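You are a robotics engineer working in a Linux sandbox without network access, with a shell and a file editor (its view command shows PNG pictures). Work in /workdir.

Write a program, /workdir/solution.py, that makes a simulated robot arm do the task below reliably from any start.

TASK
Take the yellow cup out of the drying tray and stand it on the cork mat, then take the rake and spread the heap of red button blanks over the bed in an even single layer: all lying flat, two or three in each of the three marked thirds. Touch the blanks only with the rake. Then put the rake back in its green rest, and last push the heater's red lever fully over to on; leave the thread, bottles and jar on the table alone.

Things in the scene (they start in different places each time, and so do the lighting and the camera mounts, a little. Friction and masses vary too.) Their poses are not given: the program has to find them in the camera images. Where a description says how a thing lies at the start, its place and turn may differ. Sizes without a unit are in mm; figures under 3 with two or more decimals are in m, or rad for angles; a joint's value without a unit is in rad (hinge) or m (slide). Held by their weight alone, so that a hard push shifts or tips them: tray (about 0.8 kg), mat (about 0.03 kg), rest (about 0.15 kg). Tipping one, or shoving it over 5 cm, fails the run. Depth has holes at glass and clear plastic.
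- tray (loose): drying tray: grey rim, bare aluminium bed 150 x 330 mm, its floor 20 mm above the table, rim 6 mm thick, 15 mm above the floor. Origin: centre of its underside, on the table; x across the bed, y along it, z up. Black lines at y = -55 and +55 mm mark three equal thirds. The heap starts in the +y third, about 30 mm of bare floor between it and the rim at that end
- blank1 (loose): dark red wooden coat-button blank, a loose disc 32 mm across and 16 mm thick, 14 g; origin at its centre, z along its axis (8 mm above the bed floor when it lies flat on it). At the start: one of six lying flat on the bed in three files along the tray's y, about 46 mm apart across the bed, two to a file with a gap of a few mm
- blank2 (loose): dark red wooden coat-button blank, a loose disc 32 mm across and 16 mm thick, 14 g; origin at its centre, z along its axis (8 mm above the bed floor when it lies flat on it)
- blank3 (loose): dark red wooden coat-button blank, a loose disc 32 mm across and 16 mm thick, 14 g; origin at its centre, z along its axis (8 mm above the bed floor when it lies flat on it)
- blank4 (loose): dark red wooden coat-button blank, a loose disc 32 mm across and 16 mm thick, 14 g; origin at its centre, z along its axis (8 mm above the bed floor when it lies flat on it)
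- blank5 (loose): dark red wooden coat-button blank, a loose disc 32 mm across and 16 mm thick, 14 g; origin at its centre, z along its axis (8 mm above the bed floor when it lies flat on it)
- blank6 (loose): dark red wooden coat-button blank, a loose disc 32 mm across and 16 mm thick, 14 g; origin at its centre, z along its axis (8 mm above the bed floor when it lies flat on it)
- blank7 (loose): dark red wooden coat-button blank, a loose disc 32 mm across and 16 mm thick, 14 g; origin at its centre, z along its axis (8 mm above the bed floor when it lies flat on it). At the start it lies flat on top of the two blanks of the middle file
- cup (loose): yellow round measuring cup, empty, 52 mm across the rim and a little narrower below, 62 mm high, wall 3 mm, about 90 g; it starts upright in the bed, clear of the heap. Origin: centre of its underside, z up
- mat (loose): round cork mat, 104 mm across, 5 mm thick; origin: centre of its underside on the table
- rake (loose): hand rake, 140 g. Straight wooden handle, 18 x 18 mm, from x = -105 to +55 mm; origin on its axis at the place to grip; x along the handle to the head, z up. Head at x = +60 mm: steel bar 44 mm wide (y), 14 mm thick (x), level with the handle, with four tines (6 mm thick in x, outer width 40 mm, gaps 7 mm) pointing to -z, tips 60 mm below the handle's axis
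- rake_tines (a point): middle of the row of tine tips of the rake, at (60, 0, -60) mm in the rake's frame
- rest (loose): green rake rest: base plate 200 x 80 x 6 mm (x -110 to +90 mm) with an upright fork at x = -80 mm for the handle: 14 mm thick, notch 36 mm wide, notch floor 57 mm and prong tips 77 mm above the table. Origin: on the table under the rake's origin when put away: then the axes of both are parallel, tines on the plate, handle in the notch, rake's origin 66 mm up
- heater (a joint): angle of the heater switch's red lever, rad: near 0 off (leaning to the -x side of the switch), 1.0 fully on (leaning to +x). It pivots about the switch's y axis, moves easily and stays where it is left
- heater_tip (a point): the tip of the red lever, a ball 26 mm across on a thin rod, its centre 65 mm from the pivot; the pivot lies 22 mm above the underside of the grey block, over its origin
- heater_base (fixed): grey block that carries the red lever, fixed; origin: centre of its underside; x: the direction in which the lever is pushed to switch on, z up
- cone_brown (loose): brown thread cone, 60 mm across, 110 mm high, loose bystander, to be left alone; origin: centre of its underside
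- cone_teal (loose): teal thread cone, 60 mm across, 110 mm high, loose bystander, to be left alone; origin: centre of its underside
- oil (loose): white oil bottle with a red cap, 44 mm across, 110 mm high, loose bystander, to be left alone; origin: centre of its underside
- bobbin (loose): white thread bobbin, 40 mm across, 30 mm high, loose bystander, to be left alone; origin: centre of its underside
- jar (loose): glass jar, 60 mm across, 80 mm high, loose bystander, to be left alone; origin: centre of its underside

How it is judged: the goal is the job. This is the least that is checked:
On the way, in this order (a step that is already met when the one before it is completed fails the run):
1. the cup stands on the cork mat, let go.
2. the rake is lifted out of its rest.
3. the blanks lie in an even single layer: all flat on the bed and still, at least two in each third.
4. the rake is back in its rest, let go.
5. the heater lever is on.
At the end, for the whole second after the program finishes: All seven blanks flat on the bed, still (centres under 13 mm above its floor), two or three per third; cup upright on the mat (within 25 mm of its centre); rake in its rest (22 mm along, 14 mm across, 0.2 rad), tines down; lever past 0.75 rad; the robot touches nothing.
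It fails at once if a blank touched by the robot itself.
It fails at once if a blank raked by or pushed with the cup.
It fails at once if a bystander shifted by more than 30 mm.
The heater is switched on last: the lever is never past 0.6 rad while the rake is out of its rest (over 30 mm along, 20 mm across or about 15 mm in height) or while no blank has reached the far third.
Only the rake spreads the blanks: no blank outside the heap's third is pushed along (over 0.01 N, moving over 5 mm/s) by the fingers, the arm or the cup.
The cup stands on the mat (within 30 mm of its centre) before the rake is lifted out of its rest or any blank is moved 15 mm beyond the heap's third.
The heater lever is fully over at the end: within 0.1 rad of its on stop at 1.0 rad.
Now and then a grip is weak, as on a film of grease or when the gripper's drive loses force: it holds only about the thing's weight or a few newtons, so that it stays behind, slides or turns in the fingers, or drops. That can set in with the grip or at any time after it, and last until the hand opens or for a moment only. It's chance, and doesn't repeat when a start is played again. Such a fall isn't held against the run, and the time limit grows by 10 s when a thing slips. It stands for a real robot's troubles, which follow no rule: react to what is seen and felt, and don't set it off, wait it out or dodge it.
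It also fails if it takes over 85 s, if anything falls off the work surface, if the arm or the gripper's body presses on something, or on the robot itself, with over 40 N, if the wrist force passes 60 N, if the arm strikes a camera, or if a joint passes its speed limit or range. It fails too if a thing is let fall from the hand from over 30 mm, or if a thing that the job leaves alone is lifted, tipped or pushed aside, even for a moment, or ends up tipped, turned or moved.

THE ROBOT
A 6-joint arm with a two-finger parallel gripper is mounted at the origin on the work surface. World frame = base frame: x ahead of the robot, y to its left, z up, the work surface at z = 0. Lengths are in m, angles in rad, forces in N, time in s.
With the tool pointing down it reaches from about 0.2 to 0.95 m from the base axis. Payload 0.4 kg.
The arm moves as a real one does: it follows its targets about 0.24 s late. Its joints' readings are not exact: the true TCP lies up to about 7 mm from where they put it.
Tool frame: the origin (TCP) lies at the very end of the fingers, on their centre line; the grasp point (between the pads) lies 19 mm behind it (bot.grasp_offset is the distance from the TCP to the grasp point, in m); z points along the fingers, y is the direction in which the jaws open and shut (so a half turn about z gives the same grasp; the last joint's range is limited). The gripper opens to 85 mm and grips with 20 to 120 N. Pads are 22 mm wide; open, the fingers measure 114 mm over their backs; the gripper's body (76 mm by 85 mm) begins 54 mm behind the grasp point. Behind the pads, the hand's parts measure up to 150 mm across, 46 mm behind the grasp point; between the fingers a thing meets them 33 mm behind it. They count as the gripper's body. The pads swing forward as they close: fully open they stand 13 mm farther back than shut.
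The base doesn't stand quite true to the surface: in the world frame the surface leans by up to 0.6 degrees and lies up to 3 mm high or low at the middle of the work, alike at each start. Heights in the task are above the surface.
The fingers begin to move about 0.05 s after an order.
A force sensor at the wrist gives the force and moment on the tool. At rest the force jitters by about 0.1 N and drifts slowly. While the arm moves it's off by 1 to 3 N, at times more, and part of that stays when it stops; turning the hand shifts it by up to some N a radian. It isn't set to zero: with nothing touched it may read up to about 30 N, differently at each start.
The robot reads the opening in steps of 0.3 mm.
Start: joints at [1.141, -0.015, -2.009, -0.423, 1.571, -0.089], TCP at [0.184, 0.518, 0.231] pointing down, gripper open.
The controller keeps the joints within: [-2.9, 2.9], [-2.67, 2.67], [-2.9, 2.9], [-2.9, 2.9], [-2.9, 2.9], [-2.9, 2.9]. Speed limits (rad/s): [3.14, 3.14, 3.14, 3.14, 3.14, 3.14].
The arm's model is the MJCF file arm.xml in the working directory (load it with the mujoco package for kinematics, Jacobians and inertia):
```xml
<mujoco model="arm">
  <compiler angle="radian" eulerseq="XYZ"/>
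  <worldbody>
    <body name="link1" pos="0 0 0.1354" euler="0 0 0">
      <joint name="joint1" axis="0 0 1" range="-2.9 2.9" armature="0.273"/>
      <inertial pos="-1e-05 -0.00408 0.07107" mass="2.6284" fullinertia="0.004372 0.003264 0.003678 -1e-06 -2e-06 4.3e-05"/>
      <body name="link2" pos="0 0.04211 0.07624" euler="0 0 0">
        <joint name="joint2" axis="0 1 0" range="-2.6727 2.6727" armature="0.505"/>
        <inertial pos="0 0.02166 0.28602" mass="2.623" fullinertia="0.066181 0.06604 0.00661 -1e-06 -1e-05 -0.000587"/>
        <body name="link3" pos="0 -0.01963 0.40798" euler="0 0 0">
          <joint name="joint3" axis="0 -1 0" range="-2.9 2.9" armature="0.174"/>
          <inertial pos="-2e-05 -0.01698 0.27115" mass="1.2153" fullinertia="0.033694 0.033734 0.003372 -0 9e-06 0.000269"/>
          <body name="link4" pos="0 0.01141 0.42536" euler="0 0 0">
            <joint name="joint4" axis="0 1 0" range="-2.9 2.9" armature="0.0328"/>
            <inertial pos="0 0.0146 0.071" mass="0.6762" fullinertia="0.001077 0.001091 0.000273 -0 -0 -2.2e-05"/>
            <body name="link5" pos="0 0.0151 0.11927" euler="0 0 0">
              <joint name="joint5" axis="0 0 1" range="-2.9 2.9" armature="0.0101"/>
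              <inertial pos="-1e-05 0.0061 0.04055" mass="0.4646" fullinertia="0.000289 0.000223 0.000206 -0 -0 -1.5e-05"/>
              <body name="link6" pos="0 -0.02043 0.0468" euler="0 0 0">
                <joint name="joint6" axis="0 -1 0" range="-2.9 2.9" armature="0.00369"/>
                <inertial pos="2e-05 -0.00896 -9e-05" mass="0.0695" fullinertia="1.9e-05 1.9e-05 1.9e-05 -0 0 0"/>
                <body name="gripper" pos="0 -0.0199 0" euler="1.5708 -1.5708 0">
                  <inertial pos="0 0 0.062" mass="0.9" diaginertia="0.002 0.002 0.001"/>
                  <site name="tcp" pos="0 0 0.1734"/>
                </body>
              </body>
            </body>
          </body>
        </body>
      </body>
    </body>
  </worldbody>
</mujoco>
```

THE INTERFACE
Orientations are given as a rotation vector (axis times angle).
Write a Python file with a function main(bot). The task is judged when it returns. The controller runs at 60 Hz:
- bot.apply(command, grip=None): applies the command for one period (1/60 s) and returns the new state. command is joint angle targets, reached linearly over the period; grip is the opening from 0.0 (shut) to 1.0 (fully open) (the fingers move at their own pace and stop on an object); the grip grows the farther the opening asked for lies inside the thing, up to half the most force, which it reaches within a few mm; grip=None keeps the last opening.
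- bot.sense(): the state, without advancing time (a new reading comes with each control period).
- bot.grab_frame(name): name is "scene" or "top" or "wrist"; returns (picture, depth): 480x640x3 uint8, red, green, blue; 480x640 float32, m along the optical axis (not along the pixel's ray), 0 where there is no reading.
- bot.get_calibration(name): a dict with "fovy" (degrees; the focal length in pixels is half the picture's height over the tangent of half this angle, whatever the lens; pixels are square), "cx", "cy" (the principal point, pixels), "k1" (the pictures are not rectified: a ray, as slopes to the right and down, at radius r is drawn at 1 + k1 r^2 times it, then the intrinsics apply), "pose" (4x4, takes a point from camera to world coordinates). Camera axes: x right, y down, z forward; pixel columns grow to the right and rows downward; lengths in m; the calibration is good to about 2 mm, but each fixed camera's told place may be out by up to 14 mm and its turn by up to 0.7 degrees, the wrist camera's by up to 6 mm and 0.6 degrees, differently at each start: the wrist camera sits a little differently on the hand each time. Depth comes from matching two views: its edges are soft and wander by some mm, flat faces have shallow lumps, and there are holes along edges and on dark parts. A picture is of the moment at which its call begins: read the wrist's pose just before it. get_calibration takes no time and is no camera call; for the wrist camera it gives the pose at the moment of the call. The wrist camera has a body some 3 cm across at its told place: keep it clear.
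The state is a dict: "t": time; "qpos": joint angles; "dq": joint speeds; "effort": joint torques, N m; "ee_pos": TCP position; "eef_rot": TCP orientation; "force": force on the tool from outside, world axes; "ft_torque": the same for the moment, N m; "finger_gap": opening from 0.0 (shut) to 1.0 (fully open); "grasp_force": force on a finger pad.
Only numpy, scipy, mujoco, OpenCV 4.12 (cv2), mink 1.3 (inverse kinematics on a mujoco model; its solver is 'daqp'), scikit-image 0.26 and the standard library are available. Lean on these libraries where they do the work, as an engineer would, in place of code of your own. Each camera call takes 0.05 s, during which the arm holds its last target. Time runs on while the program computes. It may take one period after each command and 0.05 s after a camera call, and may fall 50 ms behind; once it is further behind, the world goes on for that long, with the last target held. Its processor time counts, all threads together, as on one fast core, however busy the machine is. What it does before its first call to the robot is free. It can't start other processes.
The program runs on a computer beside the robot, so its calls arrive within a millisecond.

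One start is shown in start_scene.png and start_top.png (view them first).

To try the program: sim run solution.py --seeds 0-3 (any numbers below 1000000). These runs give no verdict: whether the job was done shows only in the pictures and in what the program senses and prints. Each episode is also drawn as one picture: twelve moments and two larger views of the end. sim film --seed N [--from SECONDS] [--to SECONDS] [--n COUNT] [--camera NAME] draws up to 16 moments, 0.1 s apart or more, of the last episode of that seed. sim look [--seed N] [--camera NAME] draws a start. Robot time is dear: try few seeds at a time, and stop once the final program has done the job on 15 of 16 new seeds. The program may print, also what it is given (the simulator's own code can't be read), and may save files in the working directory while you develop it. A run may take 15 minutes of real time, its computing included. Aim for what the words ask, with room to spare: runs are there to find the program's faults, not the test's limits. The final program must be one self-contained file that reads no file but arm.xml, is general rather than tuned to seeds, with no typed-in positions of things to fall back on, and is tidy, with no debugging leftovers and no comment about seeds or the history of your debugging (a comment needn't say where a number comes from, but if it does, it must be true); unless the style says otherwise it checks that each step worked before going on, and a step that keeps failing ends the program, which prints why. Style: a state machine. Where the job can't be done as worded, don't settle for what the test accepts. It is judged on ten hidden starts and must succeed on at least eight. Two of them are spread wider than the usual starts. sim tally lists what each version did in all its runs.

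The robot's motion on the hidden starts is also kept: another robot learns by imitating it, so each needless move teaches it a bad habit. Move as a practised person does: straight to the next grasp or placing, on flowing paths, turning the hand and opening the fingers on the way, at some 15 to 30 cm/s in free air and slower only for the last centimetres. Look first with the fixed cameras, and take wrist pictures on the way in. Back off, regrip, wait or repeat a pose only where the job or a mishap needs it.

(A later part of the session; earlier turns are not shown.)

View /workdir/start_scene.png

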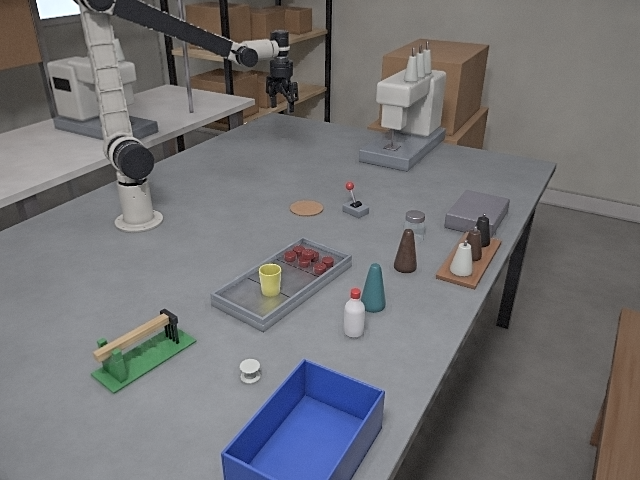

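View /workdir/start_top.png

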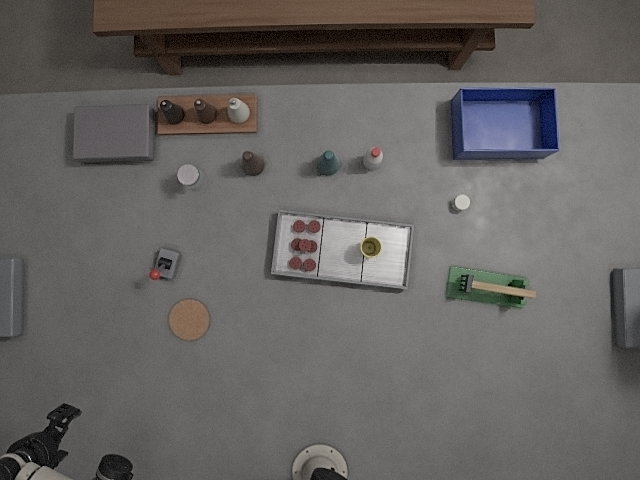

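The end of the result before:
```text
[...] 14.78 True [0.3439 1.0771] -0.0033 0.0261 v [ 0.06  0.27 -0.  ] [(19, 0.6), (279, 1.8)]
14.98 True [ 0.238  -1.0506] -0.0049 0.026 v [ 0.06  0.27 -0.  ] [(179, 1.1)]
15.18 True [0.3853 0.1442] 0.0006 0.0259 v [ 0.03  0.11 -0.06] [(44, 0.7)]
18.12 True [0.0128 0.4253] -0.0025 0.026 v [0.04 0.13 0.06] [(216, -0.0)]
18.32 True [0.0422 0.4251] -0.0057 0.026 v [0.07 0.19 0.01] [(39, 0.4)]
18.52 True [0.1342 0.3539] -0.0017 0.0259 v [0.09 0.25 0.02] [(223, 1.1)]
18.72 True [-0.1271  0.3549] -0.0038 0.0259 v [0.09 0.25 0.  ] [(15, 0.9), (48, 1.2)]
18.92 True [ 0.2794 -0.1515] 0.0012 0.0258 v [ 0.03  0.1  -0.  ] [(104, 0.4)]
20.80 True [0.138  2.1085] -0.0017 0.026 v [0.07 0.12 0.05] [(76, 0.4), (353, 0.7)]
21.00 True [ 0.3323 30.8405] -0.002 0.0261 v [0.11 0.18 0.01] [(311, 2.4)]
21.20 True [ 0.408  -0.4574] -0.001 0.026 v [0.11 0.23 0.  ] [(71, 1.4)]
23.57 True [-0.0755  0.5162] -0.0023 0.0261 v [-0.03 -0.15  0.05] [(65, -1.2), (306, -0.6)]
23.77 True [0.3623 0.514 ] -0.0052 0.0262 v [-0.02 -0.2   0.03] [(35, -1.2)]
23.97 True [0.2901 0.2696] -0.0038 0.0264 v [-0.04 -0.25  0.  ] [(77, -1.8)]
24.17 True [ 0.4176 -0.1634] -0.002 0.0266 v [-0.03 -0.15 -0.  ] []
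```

```bash
cd /workdir; cat > dev/t3.py <<'E'
from off import *
for f in ('r24934','r24946','tour_5864'):
    log,fr=load(f);x=fr[0]
    p=pic(*([x[i] for i in (0,2,3,4)] if f[0]=='r' else [x[i] for i in (1,3,4,5)]))
    for b in p.blobs(p.between(.04,.19),20):
        P=p.xyz[b]
        if P[:,0].max()<.8 and abs(P[:,1]).max()<.6: print(f,P[:,:2].mean(0),b.sum(),p.height[b].max())
    print(p.plane)
E
python3 dev/t3.py; grep -n "the job$" solution.py
```

```text
r24934 [ 0.454  -0.4274] 706 0.07970261
r24934 [0.7259 0.357 ] 353 0.08304581
r24934 [0.769  0.0022] 286 0.11102513
r24934 [ 0.7179 -0.2075] 267 0.11246783
r24934 [0.0375 0.0178] 204 0.18953262
r24934 [0.6304 0.121 ] 160 0.0710101
r24934 [0.5811 0.2527] 131 0.056090876
r24934 [0.4216 0.4365] 88 0.09506693
[-0.0004  0.0069 -0.0072]
r24946 [ 0.743  -0.0206] 274 0.112438425
r24946 [ 0.7714 -0.2637] 197 0.1063604
r24946 [0.0488 0.0198] 193 0.18956046
r24946 [ 0.5859 -0.1648] 171 0.06897133
r24946 [ 0.5934 -0.0199] 137 0.057488058
r24946 [0.3824 0.465 ] 114 0.09612032
r24946 [ 0.0813 -0.022 ] 56 0.18927883
r24946 [0.204  0.5606] 21 0.1867444
r24946 [0.1009 0.5037] 20 0.18460797
[ 0.0074 -0.0011  0.0034]
tour_5864 [ 0.4982 -0.3295] 679 0.08067279
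tour_5864 [0.0578 0.0051] 218 0.18915057
tour_5864 [0.4229 0.325 ] 134 0.098888665
tour_5864 [0.6372 0.2064] 123 0.055345707
tour_5864 [0.5927 0.0732] 117 0.06544802
tour_5864 [0.5867 0.0428] 47 0.053158525
[-0.0001 -0.0016  0.0059]
743:# ---------------------------------------------------------------- the job
```

```bash
cd /workdir; python3 - <<'E'
s=open('solution.py').read()
def rep(a,b):
    global s
    assert s.count(a)==1,(s.count(a),a); s=s.replace(a,b)
def between(a,b,new):
    global s
    i=s.index(a);j=s.index(b,i);s=s[:i]+new+s[j:]
rep('TIME_LIMIT = 85.0\n','FIRM_GRIP = 25.0            # N; a good grip reads about 60\n')
rep('REST_PLATE, PRONG_TOP = 0.006, 0.077','REST_PLATE, REST_FRONT, REST_WIDTH, REST_HEIGHT, PRONG_TOP = 0.006, 0.090, 0.080, 0.066, 0.077')
between('CUP_GRIP_DEPTH =','LINE_MARGIN','''CUP_GRIP_DEPTH = 0.036      # TCP below the cup's rim
RAKE_GRIP_DEPTH = 0.017     # TCP below the handle's axis
RAKE_BALANCE = 0.005        # along the handle
RAKE_OPENING = 0.045
PUSH_HEIGHT, SKIM_HEIGHT, HOVER_HEIGHT = 0.006, 0.0215, 0.048   # tine tips over the bed
MOST_STROKES = 14
''')
rep('''UP = np.array''','''# What moves with the hand, as upright cylinders: (offset along the hand's x, radius, depth below the TCP).
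EMPTY_HAND = [(0.0, 0.06, 0.0)]
WITH_CUP = [(0.0, 0.045, 0.0), (0.0, CUP_RADIUS, CUP_HEIGHT - CUP_GRIP_DEPTH)]
WITH_RAKE = [(0.055, 0.024, 0.043), (0.0, 0.025, 0.0), (-0.05, 0.015, -0.008), (-0.1, 0.015, -0.008)]

UP = np.array''')
rep('''    """The thing in the hand has moved or gone."""''','''    """The grip has gone weak, or the thing in the hand has moved or gone."""''')
rep('''def pose(xy, z, yaw):''','''def level_frame(origin, yaw):
    return frame(Rotation.from_euler("z", yaw).as_matrix(), origin)


def pose(xy, z, yaw):''')
between('    def steer(self','    def halt(','''    def ease_off(self):
        """Let the moves under way slow to a stop from here on, and drop those not begun."""
        cruised = [(m, min(self.clock - m.start, m.cruise)) for m in self.moves if m.start < self.clock - 1e-6]
        self.moves = [m._replace(cruise=t, delta=m.delta * t / m.cruise) for m, t in cruised]

    def steer(self, goal, speed=FAST):
        """Bend the motion under way towards a new goal."""
        self.ease_off()
        self.move(goal, speed, overlap=np.inf, ramp=0.4)

''')
rep('''    def arrived(self''','''    def within(self, reach):
        return distance(self.state["ee_pos"], self.goal) < reach

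    def arrived(self''')
between('    def close_on(self','    def open_to(','''    def close_on(self, width):
        """Grip a thing this wide, and from then on raise Slip if the grip fails."""
        self.opening = width - 0.014
        gaps = []

        def stopped():
            gaps.append(self.gap)
            return len(gaps) > 9 and abs(gaps[-5] - gaps[-1]) < 0.0004

        forces = deque([np.inf], maxlen=3)

        def guard():
            forces.append(self.state["grasp_force"])
            if max(forces) < FIRM_GRIP:
                raise Slip("the grip is weak" if self.holds(width) else "the fingers are empty")

        self.run(stopped, 1.5)
        self.guard = guard
        if abs(self.gap - width) > 0.007:
            raise Slip("the fingers did not close on it squarely")

    def holds(self, width):
        return self.gap > width - 0.007

''')
rep('import Counter, namedtuple','import Counter, deque, namedtuple')
between('def find_rake(','Switch = named','''def find_rake(picture, guess, slack=0.04):
    """The frame of a rake that lies about as guessed, or None."""
    local = cv2.transform(picture.xyz, np.linalg.inv(guess)[:3])
    inside = (np.abs(local - np.float32([-0.02, 0, 0])) < np.float32([0.12, slack, 0.05])).all(-1)
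    patches = picture.blobs(picture.tan & inside & picture.smooth() & picture.between(0.012, 0.35), 100)
    return fit_handle(picture.xyz[patches[0]].astype(float), guess[:3, 0], guess[:3, 2]) if patches else None


def find_rest(picture, guess):
    """The frame of the rake when put away, from the front end of the rest's plate; or None."""
    plate = picture.xyz[picture.green & picture.between(0.003, 0.009) & picture.near(guess[:2, 3], 0.15)][:, :2]
    if len(plate) < 1500:
        return None
    yaw = nearest_angle(np.radians(cv2.minAreaRect(plate * 1000)[2]), heading(guess[:, 0]), np.pi / 2)
    (back, right), (front, left) = np.percentile(plate @ turn(yaw), [0.3, 99.7], axis=0)
    end = turn(yaw) @ [front, (left + right) / 2]
    beyond = end + 0.01 * direction(yaw)
    in_view = picture.pixels(np.r_[beyond, picture.table_z(beyond)])[2]
    if abs(left - right - REST_WIDTH) > 0.005 or front - back < 0.04 or not in_view:
        return None
    origin = end - REST_FRONT * direction(yaw)
    return level_frame(np.r_[origin, picture.table_z(origin) + REST_HEIGHT], yaw)


def put_away(rake, rest):
    offset = np.linalg.inv(rest) @ rake
    return (np.abs(offset[:3, 3]) < [0.014, 0.009, 0.005]).all() and offset[0, 0] > np.cos(0.13)


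''')
rep('"pivot forward angle"','"pivot forward ball angle"')
rep('forward, lean + LEVER_LEAN), centre','forward, centre, lean + LEVER_LEAN)')
rep('''"""The pivot, the direction of the push and the lever's angle from off; or None."""''','''"""The pivot, the direction of the push, the ball and the lever's angle from off; or None."""''')
rep('''        axes = np.array([[x[0], -x[1], 0], [x[1], x[0], 0], [0, 0, 1]])
        return frame(axes, np.r_[middle[:2] + 0.026 * x, np.percentile(picture.height[patch], 70) - HANDLE / 2])
    raise Failure("the rake is not in sight")''','''        height = np.percentile(picture.height[patch], 70) - HANDLE / 2
        return level_frame(np.r_[middle[:2] + 0.026 * x, height], heading(x))
    raise Failure("the rake is not in sight")''')
rep('picture.between(0.19, 2.0)','picture.between(0.14, 2.0)');rep('picture.between(0.025, 0.19)','picture.between(0.025, 0.14)')
between('    def highest(self','    def clearance(','''    def safe_height(self, start, goal, load):
        """TCP height over the table at which the hand and its load pass from one pose to the other."""
        heights = [0.0]
        for offset, radius, depth in [*load, (0.0, 0.075, -0.04)]:
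            a, b = (hand[:2] + offset * direction(hand[3]) for hand in (start, goal))
            below = self.points[segment_distance(self.points, a, b) < radius + 0.018]
            heights.append(below[:, 2].max(initial=0.0) + depth + 0.018)
        return max(heights)

''')
between('    def align(self','    def observe(','''    def align(self, picture, reach=0.007):
        """Fit the pose to the top of the rim, sought within `reach`; returns the rim's points in view."""
        half = BED_HALF + RIM_WIDTH / 2
        rim = picture.xyz[picture.between(RIM_TOP - 0.003, RIM_TOP + 0.003) & (picture.saturation < 50)]
        rim = thin(rim[np.abs(box_distance(self.to_tray(rim), half)) < reach], 300)[:, :2].astype(float)
        before = np.r_[self.centre, self.yaw]
        stiffness = np.array([1, 1, 0.1]) * 0.012 / reach

        def misfit(p):
            return np.r_[box_distance((rim - p[:2]) @ turn(p[2]), half), (p - before) * stiffness]

        if len(rim) >= 100:
            fit = least_squares(misfit, before, loss="soft_l1", f_scale=0.003, x_scale=[1, 1, 8], max_nfev=10)
            self.centre, self.yaw = fit.x[:2], fit.x[2]
            self.floor = picture.table_z(picture.place[:2, 3]) + FLOOR
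        return self.to_tray(rim)

    def find(self, picture):
        """Align from a rough pose; true if both sides and an end of the rim bear it out."""
        before = self.centre, self.yaw
        self.align(picture, 0.04)
        x, y = self.align(picture).T
        if min((x > BED_HALF[0]).sum(), (x < -BED_HALF[0]).sum(), (np.abs(y) > BED_HALF[1]).sum()) >= 20:
            return True
        self.centre, self.yaw = before
        return False

''')
rep('''        if not self.align(picture):
            return
        ground''','''        self.align(picture)
        ground''')
rep('''        self.tops = np.zeros(self.map.shape)
''','''        self.tops = np.zeros(self.map.shape)
        self.expected = []      # where the flat blanks should be after the last stroke
''')
rep('''

Stroke = namedtuple''','''
    def likely_blanks(self):
        """Those seen, made up to seven with those expected where the bed has not been seen."""
        flat, proud = self.blanks()
        hidden = [spot for spot in self.expected if self.share(self.UNSEEN, spot) > 0.4]
        known = centres(flat, proud)
        hidden.sort(key=lambda spot: -distance(known, spot).min(initial=1.0))
        return flat + hidden[:max(0, BLANKS - len(known))], proud


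# ---------------------------------------------------------------- choosing strokes

Stroke = namedtuple''')
rep('''

class Bed:''','''

def centres(flat, proud):
    return np.array(flat + [blank.xy for blank in proud]).reshape(-1, 2)


class Bed:''')
rep('spots = np.array(flat + [blank.xy for blank in proud])','spots = centres(flat, proud)')
rep('others = np.array(flat + [other.xy for other in rest]).reshape(-1, 2)','others = centres(flat, rest)')
i=s.index('class Job:')
s=s[:i]+'''class Job:
    """Each state is a method that does one step, checks it, and returns the next state."""

    def __init__(self, bot):
        self.arm = Arm(bot)
        self.top, self.scene, self.wrist = Camera(bot, "top", 1), Camera(bot, "scene", 1), Camera(bot, "wrist", 2)
        self.table = 0.0            # its height, as last seen from the wrist
        self.check_load = None      # while a thing is held: checks it in each wrist picture
        self.on_slip = None         # the state that answers a Slip
        self.gripped = None         # the rake's frame in the hand's, when it was gripped
        self.held = None            # the same, as last seen
        self.sag = 0.0              # how far the thing in the hand has sunk
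        self.stroke = None
        self.spread_done = False
        self.tries = Counter()

    def run(self):
        state = self.look
        while state:
            try:
                state = state()
            except Slip as slip:
                self.arm.halt()
                self.arm.guard = None
                state = self.retry(self.on_slip, str(slip), most=4)

    def retry(self, state, why, most=3):
        self.tries[state.__name__] += 1
        if self.tries[state.__name__] > most:
            raise Failure(f"{why}, and {most} tries at {state.__name__} did not mend it")
        print(f"{self.arm.clock:.1f} s: {why}; going to {state.__name__}")
        return state

    # ---- shared moves and checks

    def picture(self):
        hand = self.arm.frame
        picture = self.wrist.take()
        picture.hide_hand(hand)
        self.table = picture.table_z(picture.place[:2, 3])
        if self.check_load:
            trouble = self.check_load(picture, hand)
            if trouble and self.arm.guard:
                raise Slip(trouble)
        return picture

    def check_cup(self, picture, hand):
        cup = picture.xyz[picture.yellow & picture.near(hand[:2, 3], 0.05)]
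        top = np.percentile(cup[:, 2], 98) - hand[2, 3] if len(cup) > 200 else 0.0
        self.sag = np.clip(CUP_GRIP_DEPTH - top, 0.0, CUP_GRIP_DEPTH)
        return "the cup has slid in the fingers" if self.sag > 0.008 else None

    def check_rake(self, picture, hand):
        rake = find_rake(picture, hand @ self.gripped, slack=0.015)
        if rake is None:
            self.sag = 0.03
            return "the rake is not seen in the fingers"
        self.held = np.linalg.inv(hand) @ rake
        moved = transform(self.held, TINES) - transform(self.gripped, TINES)
        self.sag = max(0.0, moved[2])
        return "the rake has moved in the fingers" if np.linalg.norm(moved) > 0.008 else None

    def travel(self, goal, load=EMPTY_HAND):
        """Leave the present course for a flowing path to the goal: up as needed, across, and down."""
        arm = self.arm
        rising = arm.goal[2] if arm.moves and arm.moves[-1].delta[2] > distance(arm.moves[-1].delta, (0, 0)) else None
        if rising is None:
            arm.ease_off()
        safe = self.table + self.obstacles.safe_height(arm.goal, goal, load)
        if safe > arm.goal[2] + 0.006:
            arm.move(raised(arm.goal, safe), 0.2, overlap=0.3)
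        elif rising is None:
            arm.move(raised(goal, max(safe - 0.006, goal[2])), overlap=np.inf, ramp=0.45)
        if distance(arm.goal, goal) > 1e-6:
            arm.move(raised(goal, max(safe - 0.006, goal[2])), overlap=0.3, ramp=0.45)
        if arm.goal[2] > goal[2] + 1e-6:
            arm.move(goal, 0.2, overlap=0.3)

    def sight(self, find, ahead):
        """Look for a thing from `ahead` metres before the goal onwards; mind the load until then."""
        arm = self.arm
        while self.check_load and arm.time_left > 0.6:
            arm.wait(0.35)
            self.picture()
        for reach in (ahead, ahead / 3, 0.003):
            arm.run(lambda: arm.within(reach) and abs(arm.pose[2] - arm.goal[2]) < 0.03 + reach)
            found = find(self.picture())
            if found is not None:
                return found
        return None

    def descend(self, goal, clear):
        """Line up over the goal, no lower than `clear` unless already in line, and go down to it."""
        arm = self.arm
        in_line = distance(arm.pose, goal) < 0.007 and abs(arm.pose[3] - goal[3]) < 0.15
        if in_line:
            arm.steer(goal, BRISK)
            return
        if arm.pose[2] < clear - 0.01:
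            arm.move(raised(arm.goal, clear), BRISK, overlap=np.inf)
            arm.move(raised(goal, clear), BRISK, overlap=0.15)
        else:
            arm.steer(raised(goal, max(clear, arm.goal[2])))
        arm.move(goal, BRISK, overlap=0.35)

    def set_down(self, down, opening):
        """Lower the thing in the hand, slowly for the last stretch, and let go once it stands."""
        arm = self.arm
        early = down[2] + self.sag + 0.007
        if arm.goal[2] > early:
            arm.move(raised(down, early), BRISK, overlap=0.35)
        arm.move(raised(down, down[2] - 0.001), SLOW, overlap=0.15, ramp=0.15)
        arm.run(lambda: arm.within(0.01) and arm.pose[2] < early + 0.005)
        arm.feel(UP, 4.0)
        self.let_go(opening)

    def let_go(self, opening):
        self.check_load = None
        self.arm.open_to(opening)

    def lift(self, height):
        self.arm.move(raised(self.arm.goal, max(height, self.arm.goal[2] + 0.001)), 0.2, overlap=np.inf)

    def search(self, locate):
        """Find a lost thing with a fixed camera, drawing the hand aside if it hides it."""
        arm = self.arm
        for drawn_aside in (False, True):
            for camera in (self.top, self.scene):
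                try:
                    return locate(camera.take())
                except Failure:
                    if drawn_aside and camera is self.scene:
                        raise
            aside = direction(heading(arm.goal) + 0.45) * 0.4
            self.travel(pose(aside, self.table + 0.18, heading(aside) + 1.0))
            arm.settle(0.03)

    # ---- the start

    def look(self):
        view = self.top.take()
        self.cup, self.mat, self.rake = locate_cup(view), locate_mat(view), locate_rake(view)
        self.bed = Bed(*locate_tray(view))
        self.ball, self.forward = locate_lever(view)
        self.obstacles = Obstacles(view)
        self.obstacles.forget(self.cup, self.cup, CUP_RADIUS + 0.012)
        self.obstacles.forget(transform(self.rake, np.array([-0.11, 0, 0])), transform(self.rake, TINES), 0.04)
        self.obstacles.add(transform(self.rake, np.array([-0.08, 0, 0])), 0.025, PRONG_TOP)
        self.obstacles.add(self.ball, BALL_RADIUS, PIVOT_HEIGHT + LEVER + BALL_RADIUS)
        calibrate_on_fingers(self.wrist.take(), self.arm.frame, self.arm.gap)
        return self.approach_tray

    def approach_tray(self):
        """On the way to the cup, shift the top camera's layout to where the wrist sees the tray."""
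        before = self.bed.centre
        self.travel(self.over_cup())
        picture = self.sight(lambda picture: picture if self.bed.find(picture) else None, 0.15)
        if picture is None:
            raise Failure("the tray is not where it was seen")
        self.bed.observe(picture)
        shift = self.bed.centre - before
        self.cup, self.mat, self.ball = self.cup + shift, self.mat + shift, self.ball + shift
        self.rake[:3, 3] += np.r_[shift, self.table]
        self.rest = self.rake
        self.obstacles.points[:, :2] += shift
        return self.take_cup

    # ---- the cup

    def over_cup(self):
        rim = FLOOR + CUP_HEIGHT
        yaw = self.obstacles.roomy_yaw(self.cup, rim - CUP_GRIP_DEPTH, MAX_OPENING, self.arm.goal[3])
        return pose(self.cup, self.table + rim + 0.04, yaw)

    def take_cup(self):
        self.arm.opening = MAX_OPENING
        self.travel(self.over_cup())

        def find(picture):
            self.bed.observe(picture)
            return find_cup(picture, self.cup)

        cup = self.sight(find, 0.05)
        if cup is None:
            return self.retry(self.seek_cup, "no upright cup is seen there", most=2)
        self.cup_rim = cup
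        return self.grip_cup

    def grip_cup(self):
        arm, rim = self.arm, self.cup_rim
        self.cup = rim[:2]
        height = rim[2] - CUP_GRIP_DEPTH
        yaw = self.obstacles.roomy_yaw(rim, height - self.table, MAX_OPENING, arm.goal[3])
        self.cup_grip = pose(rim, height, yaw)
        arm.opening = MAX_OPENING
        self.descend(self.cup_grip, rim[2] + 0.015)
        arm.settle(0.004)
        self.on_slip, self.check_load, self.sag = self.save_cup, self.check_cup, 0.0
        arm.close_on(2 * CUP_RADIUS - 0.002)
        return self.place_cup

    def place_cup(self):
        arm = self.arm
        height = MAT_THICK + CUP_HEIGHT - CUP_GRIP_DEPTH
        yaw = self.obstacles.roomy_yaw(self.mat, height, 0.07, arm.goal[3])
        self.travel(pose(self.mat, self.table + height + 0.04, yaw), WITH_CUP)
        mat = self.sight(lambda picture: find_mat(picture, self.mat), 0.06)
        if mat is None:
            raise Failure("the mat is not where it was seen")
        self.mat = self.cup = mat[:2]
        arm.steer(pose(mat, arm.goal[2], yaw))
        self.set_down(pose(mat, mat[2] - MAT_THICK + height, yaw), 0.07)
        return self.leave_cup

    def leave_cup(self):
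        self.lift(self.table + MAT_THICK + CUP_HEIGHT + 0.035)
        self.arm.run_to_last(0.3)
        cup = find_cup(self.picture(), self.mat)
        if cup is None or distance(cup, self.mat) > 0.015:
            return self.retry(self.take_cup, "the cup does not stand in the middle of the mat")
        self.obstacles.add(cup, CUP_RADIUS, MAT_THICK + CUP_HEIGHT)
        return self.take_rake

    def save_cup(self):
        """After a slip: stand the cup on the nearest free place and take a fresh grip."""
        arm = self.arm
        self.picture()
        if arm.holds(2 * CUP_RADIUS):
            down = min(self.places_for_cup(), key=lambda place: distance(place, arm.goal))
            if distance(down, arm.goal) > 0.012:
                self.travel(raised(down, down[2] + self.sag + 0.02), WITH_CUP)
            self.set_down(down, MAX_OPENING)
        else:
            self.let_go(MAX_OPENING)
            arm.settle(0.01)
        self.cup = arm.pose[:2]
        cup = find_cup(self.picture(), self.cup)
        if cup is None:
            return self.seek_cup
        self.cup, self.cup_rim = cup[:2], cup
        return self.leave_cup if distance(cup, self.mat) < 0.015 else self.grip_cup

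    def places_for_cup(self):
        """Hand poses that stand the cup where it came from, on the mat, or on bare bed or table."""
        here, height = self.arm.goal, self.table + CUP_HEIGHT - CUP_GRIP_DEPTH
        yield self.cup_grip
        yield pose(self.mat, height + MAT_THICK, here[3])
        for offset in itertools.product(np.arange(-0.09, 0.1, 0.03), repeat=2):
            spot = here[:2] + offset
            x, y = self.bed.to_tray(spot)
            if abs(x) < 0.035 and -0.125 < y < 0.0:
                ground = FLOOR
            elif (distance(self.obstacles.points, spot).min() > CUP_RADIUS + 0.025
                  and distance(spot, self.mat) > MAT_RADIUS + CUP_RADIUS
                  and box_distance(np.array([x, y]), BED_HALF) > 0.05):
                ground = 0.0
            else:
                continue
            if self.obstacles.clearance(spot, height + ground - self.table, here[3], MAX_OPENING) > 0.012:
                yield pose(spot, height + ground, here[3])

    def seek_cup(self):
        self.lift(self.table + 0.15)
        self.arm.settle(0.02)
        self.cup = self.search(locate_cup)
        return self.take_cup

    # ---- the rake

    def grip_pose(self):
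        """Square to the handle; the fingertips stay above the table, the rim and the blanks."""
        balance = transform(self.rake, np.array([RAKE_BALANCE, 0, 0]))
        xy, ground = self.bed.to_tray(balance), self.table
        if box_distance(xy, BED_HALF) < 0.05:
            proud = self.bed.cells[self.bed.map == Bed.PROUD]
            layers = 2 if (box_distance(proud - xy, np.array([0.045, 0.02])) < 0).any() else 1
            ground = self.bed.floor + layers * BLANK_THICK
        depth = np.clip(balance[2] - ground - 0.009, 0.001, RAKE_GRIP_DEPTH)
        return frame_to_pose(self.rake @ frame(np.diag([1, -1, -1]), [RAKE_BALANCE, 0, -depth]))

    def take_rake(self):
        self.travel(raised(self.grip_pose(), self.table + PRONG_TOP + 0.045))

        def find(picture):
            rest = find_rest(picture, self.rest)
            self.rest = self.rest if rest is None else rest
            return find_rake(picture, self.rake)

        rake = self.sight(find, 0.05)
        if rake is None:
            return self.retry(self.seek_rake, "the rake is not seen there", most=2)
        self.rake = rake
        return self.grip_rake

    def grip_rake(self):
        arm = self.arm
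        if transform(self.rake, TINES)[2] < self.table - 0.008:
            raise Failure("the rake lies on its side, and a grip from above cannot turn its tines down")
        arm.opening = RAKE_OPENING
        self.descend(self.grip_pose(), self.rake[2, 3] + 0.025)
        arm.settle(0.004)
        self.gripped = self.held = np.linalg.inv(pose_to_frame(arm.goal)) @ self.rake
        self.on_slip, self.check_load, self.sag = self.save_rake, self.check_rake, 0.0
        arm.close_on(HANDLE)
        return self.lift_rake

    def lift_rake(self):
        arm = self.arm
        level = level_frame(np.r_[self.rake[:2, 3], self.table + FLOOR + HOVER_HEIGHT - TINES[2]], heading(self.rake[:, 0]))
        arm.move(self.hand_for(level), 0.2)
        arm.run_to_last(0.35)
        self.picture()
        self.gripped = self.held
        return self.return_rake if self.spread_done else self.survey

    def hand_for(self, rake):
        return frame_to_pose(rake @ np.linalg.inv(self.held))

    def rake_over_bed(self, xy, height, pitch=0.0):
        """The rake's frame with its tine tips here over the bed and its head towards the +y end."""
        axes = Rotation.from_euler("ZY", [self.bed.yaw + np.pi / 2, pitch]).as_matrix()
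        return frame(axes, np.r_[self.bed.to_world(xy), self.bed.floor + height] - axes @ TINES)

    def tines_at(self, xy, height):
        return self.hand_for(self.rake_over_bed(xy, height))

    def tines_now(self, hand):
        return transform(pose_to_frame(hand) @ self.held, TINES)

    def choose_stroke(self, flat, proud):
        """The best stroke, leaning to those with room for the hand and nearer the robot; or None."""
        def cost(option):
            price, stroke = option
            hands = np.linspace(*(self.tines_at(stroke.path[end], stroke.height) for end in (0, -1)), 6)
            room = min(self.obstacles.clearance(h, h[2] - self.table, h[3], HANDLE) for h in hands)
            return price + 40 * max(0.0, 0.012 - room) + 0.5 * np.hypot(*hands[0, :2])

        options = sorted([*pushes(flat, proud), *skims(flat, proud)], key=lambda option: option[0])
        return min(options[:6], key=cost)[1] if options else None

    def survey(self):
        """Carry the rake towards the next stroke, choosing it afresh with each picture of the bed.
        With no stroke in prospect, pass over the part of the bed not seen since the last one."""
        arm, bed = self.arm, self.bed
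        aim, turned_back = None, 0
        while True:
            if spread_evenly(*bed.blanks()):
                self.spread_done = True
                return self.return_rake
            flat, proud = bed.likely_blanks()
            counted = len(flat) + len(proud) == BLANKS
            self.stroke = None
            if proud or (counted and not spread_evenly(flat, proud)):
                self.stroke = self.choose_stroke(flat, proud)
                if self.stroke is None and counted:
                    raise Failure("no stroke can reach the blanks that must move")
            if self.stroke:
                wanted = self.stroke.path[0]
            elif aim is not None and abs(aim[1]) == SWEEP and not arm.within(0.02):
                wanted = aim
            else:
                turned_back += 1
                if turned_back > 3:
                    raise Failure(f"{len(flat) + len(proud)} blanks are seen on the bed instead of {BLANKS}")
                if turned_back > 1 and not counted:
                    bed.expected = []
                here = bed.to_tray(self.tines_now(arm.goal))
                wanted = np.array([np.clip(here[0], -0.03, 0.03), -SWEEP if here[1] > -0.05 else SWEEP])

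            if self.stroke and aim is not None and distance(wanted, aim) < 0.02 and arm.within(0.06):
                return self.rake_stroke
            if aim is None or distance(wanted, aim) > 0.004:
                aim = wanted
                self.travel(self.tines_at(aim, HOVER_HEIGHT), WITH_RAKE)
            over_bed = box_distance(bed.to_tray(arm.pose), BED_HALF) < 0.05
            arm.wait(0.2 if over_bed else 0.35)
            bed.observe(self.picture())

    def rake_stroke(self):
        arm, (path, height, speed, flat, _) = self.arm, self.stroke
        self.tries["strokes"] += 1
        if self.tries["strokes"] > MOST_STROKES:
            raise Failure(f"the blanks are still not spread after {MOST_STROKES} strokes")
        self.bed.forget(path[0], path[-1] + 0.05 * unit(path[-1] - path[0]), 0.036)
        self.bed.expected = flat
        arm.steer(self.tines_at(path[0], HOVER_HEIGHT))
        arm.move(self.tines_at(path[0], height), BRISK, overlap=0.25)
        for overlap, xy in zip([0.1, 0.25], path[1:]):
            arm.move(self.tines_at(xy, height), speed, overlap, ramp=0.25)
        arm.move(self.tines_at(path[-1], HOVER_HEIGHT), BRISK, overlap=0.08)
        arm.run_to_last(0.32)
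        return self.survey

    def return_rake(self):
        arm = self.arm
        down = self.hand_for(self.rest)
        self.travel(raised(down, down[2] + 0.04), WITH_RAKE)
        rest = self.sight(lambda picture: find_rest(picture, self.rest), 0.05)
        if rest is None:
            raise Failure("the rest is not where it was seen")
        self.rest = self.rake = rest
        down = self.hand_for(rest)
        arm.steer(raised(down, arm.goal[2]))
        self.set_down(down, RAKE_OPENING)
        return self.leave_rake

    def leave_rake(self):
        self.lift(self.table + PRONG_TOP + 0.035)
        self.arm.run_to_last(0.3)
        rake = find_rake(self.picture(), self.rest)
        if rake is None or not put_away(rake, self.rest):
            return self.retry(self.take_rake, "the rake does not lie properly in its rest")
        self.obstacles.add(transform(rake, TINES), 0.022, PRONG_TOP)
        return self.switch_on

    def save_rake(self):
        """After a slip: lay the rake in its rest or on the bed, whichever is nearer, and grip afresh."""
        arm = self.arm
        self.picture()
        guess = arm.frame @ self.gripped
        if arm.holds(HANDLE):
            self.held = self.gripped
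            tines = self.tines_now(arm.goal)
            guess = min(self.places_for_rake(tines), key=lambda place: distance(transform(place, TINES), tines))
            down = self.hand_for(guess)
            if distance(transform(guess, TINES), tines) > 0.012:
                self.travel(raised(down, down[2] + self.sag + 0.02), WITH_RAKE)
            self.set_down(down, RAKE_OPENING)
            arm.wait(0.15)
        else:
            self.let_go(RAKE_OPENING)
            arm.settle(0.01)
        rake = find_rake(self.picture(), guess)
        if rake is None:
            return self.seek_rake
        self.rake = rake
        self.forget_bed_under_rake()
        return self.leave_rake if self.spread_done and put_away(rake, self.rest) else self.grip_rake

    def places_for_rake(self, tines):
        """Frames of the rake in its rest, or on the bed with bare floor under the tines."""
        yield self.rest
        here = self.bed.to_tray(tines)
        spots = centres(*self.bed.likely_blanks())
        if box_distance(here, BED_HALF - TINES_HALF) < 0 and tines[2] < self.bed.floor + BLANK_THICK:
            yield self.rake_over_bed(here, 0.0)
        for xy in itertools.product(np.arange(-0.04, 0.041, 0.02), np.arange(-0.07, 0.15, 0.015)):
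            if box_distance(spots - xy, TINES_HALF).min(initial=1.0) > BLANK_RADIUS + 0.005:
                yield self.rake_over_bed(np.array(xy), 0.0)

    def forget_bed_under_rake(self):
        ends = self.bed.to_tray(transform(self.rake, np.array([[-0.11, 0, 0], TINES])))
        if box_distance(ends, BED_HALF).min() < 0.02:
            self.bed.expected = self.bed.likely_blanks()[0]
            self.bed.forget(*ends, 0.04)
            self.spread_done = False

    def seek_rake(self):
        self.lift(self.table + 0.15)
        self.arm.settle(0.02)
        self.rake = self.search(locate_rake)
        self.forget_bed_under_rake()
        return self.take_rake

    # ---- the heater

    def switch_on(self):
        """Push the ball along its arc with the flat side of the shut fingers, up to the stop."""
        arm = self.arm
        touch = BALL_RADIUS + PAD_HALF_WIDTH
        hover = self.table + PIVOT_HEIGHT + LEVER + BALL_RADIUS + 0.03
        self.travel(pose(self.ball - self.forward * (touch + 0.012), hover, heading(self.forward)))
        arm.run(lambda: arm.within(0.4))
        arm.opening = 0.0
        switch = self.sight(lambda picture: find_switch(picture, self.ball, self.forward), 0.06)
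        if switch is None:
            raise Failure("the lever is not where it was seen")
        self.forward = forward = switch.forward

        def behind_ball(angle, gap=0.0):
            lean = angle - LEVER_LEAN
            xy = switch.pivot[:2] + forward * (LEVER * np.sin(lean) - touch - gap)
            return pose(xy, switch.pivot[2] + LEVER * np.cos(lean) - 0.008, heading(forward))

        self.descend(behind_ball(switch.angle, 0.012), hover - 0.01)
        for overlap, angle in zip([0.12, 0.2, 0.2, 0.2], np.linspace(min(switch.angle, 0.8), 0.87, 4)):
            arm.move(behind_ball(angle), 0.1, overlap, ramp=0.2)
        arm.move(behind_ball(1.0, -0.005), 0.02, overlap=0.15, ramp=0.15)
        arm.run(lambda: (arm.pose - behind_ball(0.7))[:2] @ forward > 0)
        at_stop = arm.feel(-np.r_[forward, 0], 4.0)

        arm.move(raised(behind_ball(1.0, 0.025), hover), BRISK)
        arm.settle(0.015)
        switch = find_switch(self.picture(), switch.pivot, forward)
        if switch is not None:
            self.ball = switch.ball[:2]
        if switch is None or switch.angle < (0.88 if at_stop else 0.95):
            return self.retry(self.switch_on, "the lever is not fully over")
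        return None


def main(bot):
    try:
        Job(bot).run()
    except Failure as failure:
        print(f"Stopped: {failure}.")
'''
rep('MOST_STROKES = 14\n','SWEEP = 0.14                # the tines pass to this y when the bed is looked over\nMOST_STROKES = 14\n')
open('solution.py','w').write(s)
w=open('dev/wrap.py').read()
w=w.replace('#FAULT','''def _trace(name,after=None):
    f=getattr(Job,name)
    def g(self,*a):
        _cur[:]=[name,self.arm.clock,self]
        if name=='rake_stroke':
            fl,pr=self.bed.likely_blanks();print('  %.1f'%self.arm.clock,'stroke',np.rint(np.array(self.stroke.path)*1e3).astype(int).tolist(),self.stroke.height,'flat',np.rint(np.array(fl)*1e3).astype(int).tolist(),'proud',[(np.rint(p.xy*1e3).tolist(),p.axis) for p in pr])
        elif name=='return_rake': print('  %.1f'%self.arm.clock,'return',sorted(np.rint(np.array(self.bed.blanks()[0])*1e3).astype(int).tolist(),key=lambda p:p[1]))
        else: _seq.append('%s %.1f'%(name,self.arm.clock))
        return f(self,*a)
    g.__name__=name;setattr(Job,name,g)
_seq=[];_cur=[None,0,None]
for _n in 'approach_tray take_cup grip_cup place_cup leave_cup save_cup seek_cup take_rake grip_rake lift_rake survey rake_stroke return_rake leave_rake save_rake seek_rake switch_on'.split(): _trace(_n)
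''').replace("    t=bot.sense()['t']","    print(', '.join(_seq));t=bot.sense()['t']")
open('dev/wrap.py','w').write(w)
E
cat > dev/t4.py <<'E'
from off import *
for f in ('r24934','r24946'):
    log,fr=load(f)
    p=pic(*[fr[1][i] for i in (0,2,3,4)]);S.calibrate_on_fingers(p,hand(fr[1][1]),.085);corr=p.camera.correction
    top=pic(*[fr[0][i] for i in (0,2,3,4)]);bed=S.Bed(*S.locate_tray(top));rake=S.locate_rake(top)
    for n,s,c,im,d in fr[2:]:
        if n!='wrist':continue
        p=pic(n,c,im,d,corr);p.hide_hand(hand(s))
        if s['t']<3: print(bed.find(p),bed.centre)
        elif 14<s['t']<25: bed.observe(p);print(bed.centre)
        elif s['ee_pos'][1]<-.2: print(S.find_rest(p,rake),S.find_rake(p,rake))
E
python3 dev/t4.py
```

```text
True [0.6152 0.1339]
True [0.6154 0.1332]
[[-0.148  -0.989   0.      0.4592]
 [ 0.989  -0.148   0.     -0.4251]
 [ 0.      0.      1.      0.0753]
 [ 0.      0.      0.      1.    ]] [[-0.1607 -0.987  -0.0016  0.4574]
 [ 0.987  -0.1607  0.0097 -0.4267]
 [-0.0098  0.      1.      0.0751]
 [ 0.      0.      0.      1.    ]]
[0.6141 0.1337]
[0.6141 0.134 ]
[0.6143 0.134 ]
[0.6151 0.1343]
[0.6159 0.1312]
[0.6143 0.1332]
[0.6145 0.1333]
[0.6146 0.1336]
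[0.6154 0.1337]
[0.6158 0.1329]
[0.6154 0.1331]
[0.6153 0.1331]
[0.6159 0.1332]
[0.6154 0.1331]
[0.6149 0.1336]
[0.6143 0.1328]
[[-0.1521 -0.9884  0.      0.4591]
 [ 0.9884 -0.1521  0.     -0.4253]
 [ 0.      0.      1.      0.075 ]
 [ 0.      0.      0.      1.    ]] [[-0.156  -0.9878 -0.0015  0.4577]
 [ 0.9877 -0.156   0.0096 -0.4269]
 [-0.0097  0.      1.      0.0749]
 [ 0.      0.      0.      1.    ]]
True [ 0.5704 -0.1235]
[[ 0.179  -0.9839  0.      0.4752]
 [ 0.9839  0.179   0.     -0.5307]
 [ 0.      0.      1.      0.074 ]
 [ 0.      0.      0.      1.    ]] [[ 0.1767 -0.9843  0.0006  0.4766]
 [ 0.9843  0.1767  0.0032 -0.5325]
 [-0.0032  0.      1.      0.074 ]
 [ 0.      0.      0.      1.    ]]
[ 0.5706 -0.1238]
[ 0.5711 -0.1229]
[ 0.5711 -0.1229]
[ 0.5713 -0.1222]
[ 0.5712 -0.1234]
[ 0.5709 -0.123 ]
[ 0.5709 -0.123 ]
[ 0.5709 -0.1227]
[ 0.5713 -0.1227]
[ 0.5708 -0.1237]
[ 0.571 -0.123]
[ 0.5713 -0.123 ]
[ 0.5712 -0.1241]
[ 0.5708 -0.1228]
[ 0.5713 -0.1229]
[ 0.5711 -0.1233]
[ 0.5704 -0.1237]
[[ 0.179  -0.9838  0.      0.4746]
 [ 0.9838  0.179   0.     -0.5305]
 [ 0.      0.      1.      0.0739]
 [ 0.      0.      0.      1.    ]] [[ 0.1866 -0.9824  0.0009  0.4766]
 [ 0.9824  0.1866  0.0047 -0.5332]
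 [-0.0048  0.      1.      0.074 ]
 [ 0.      0.      0.      1.    ]]
```

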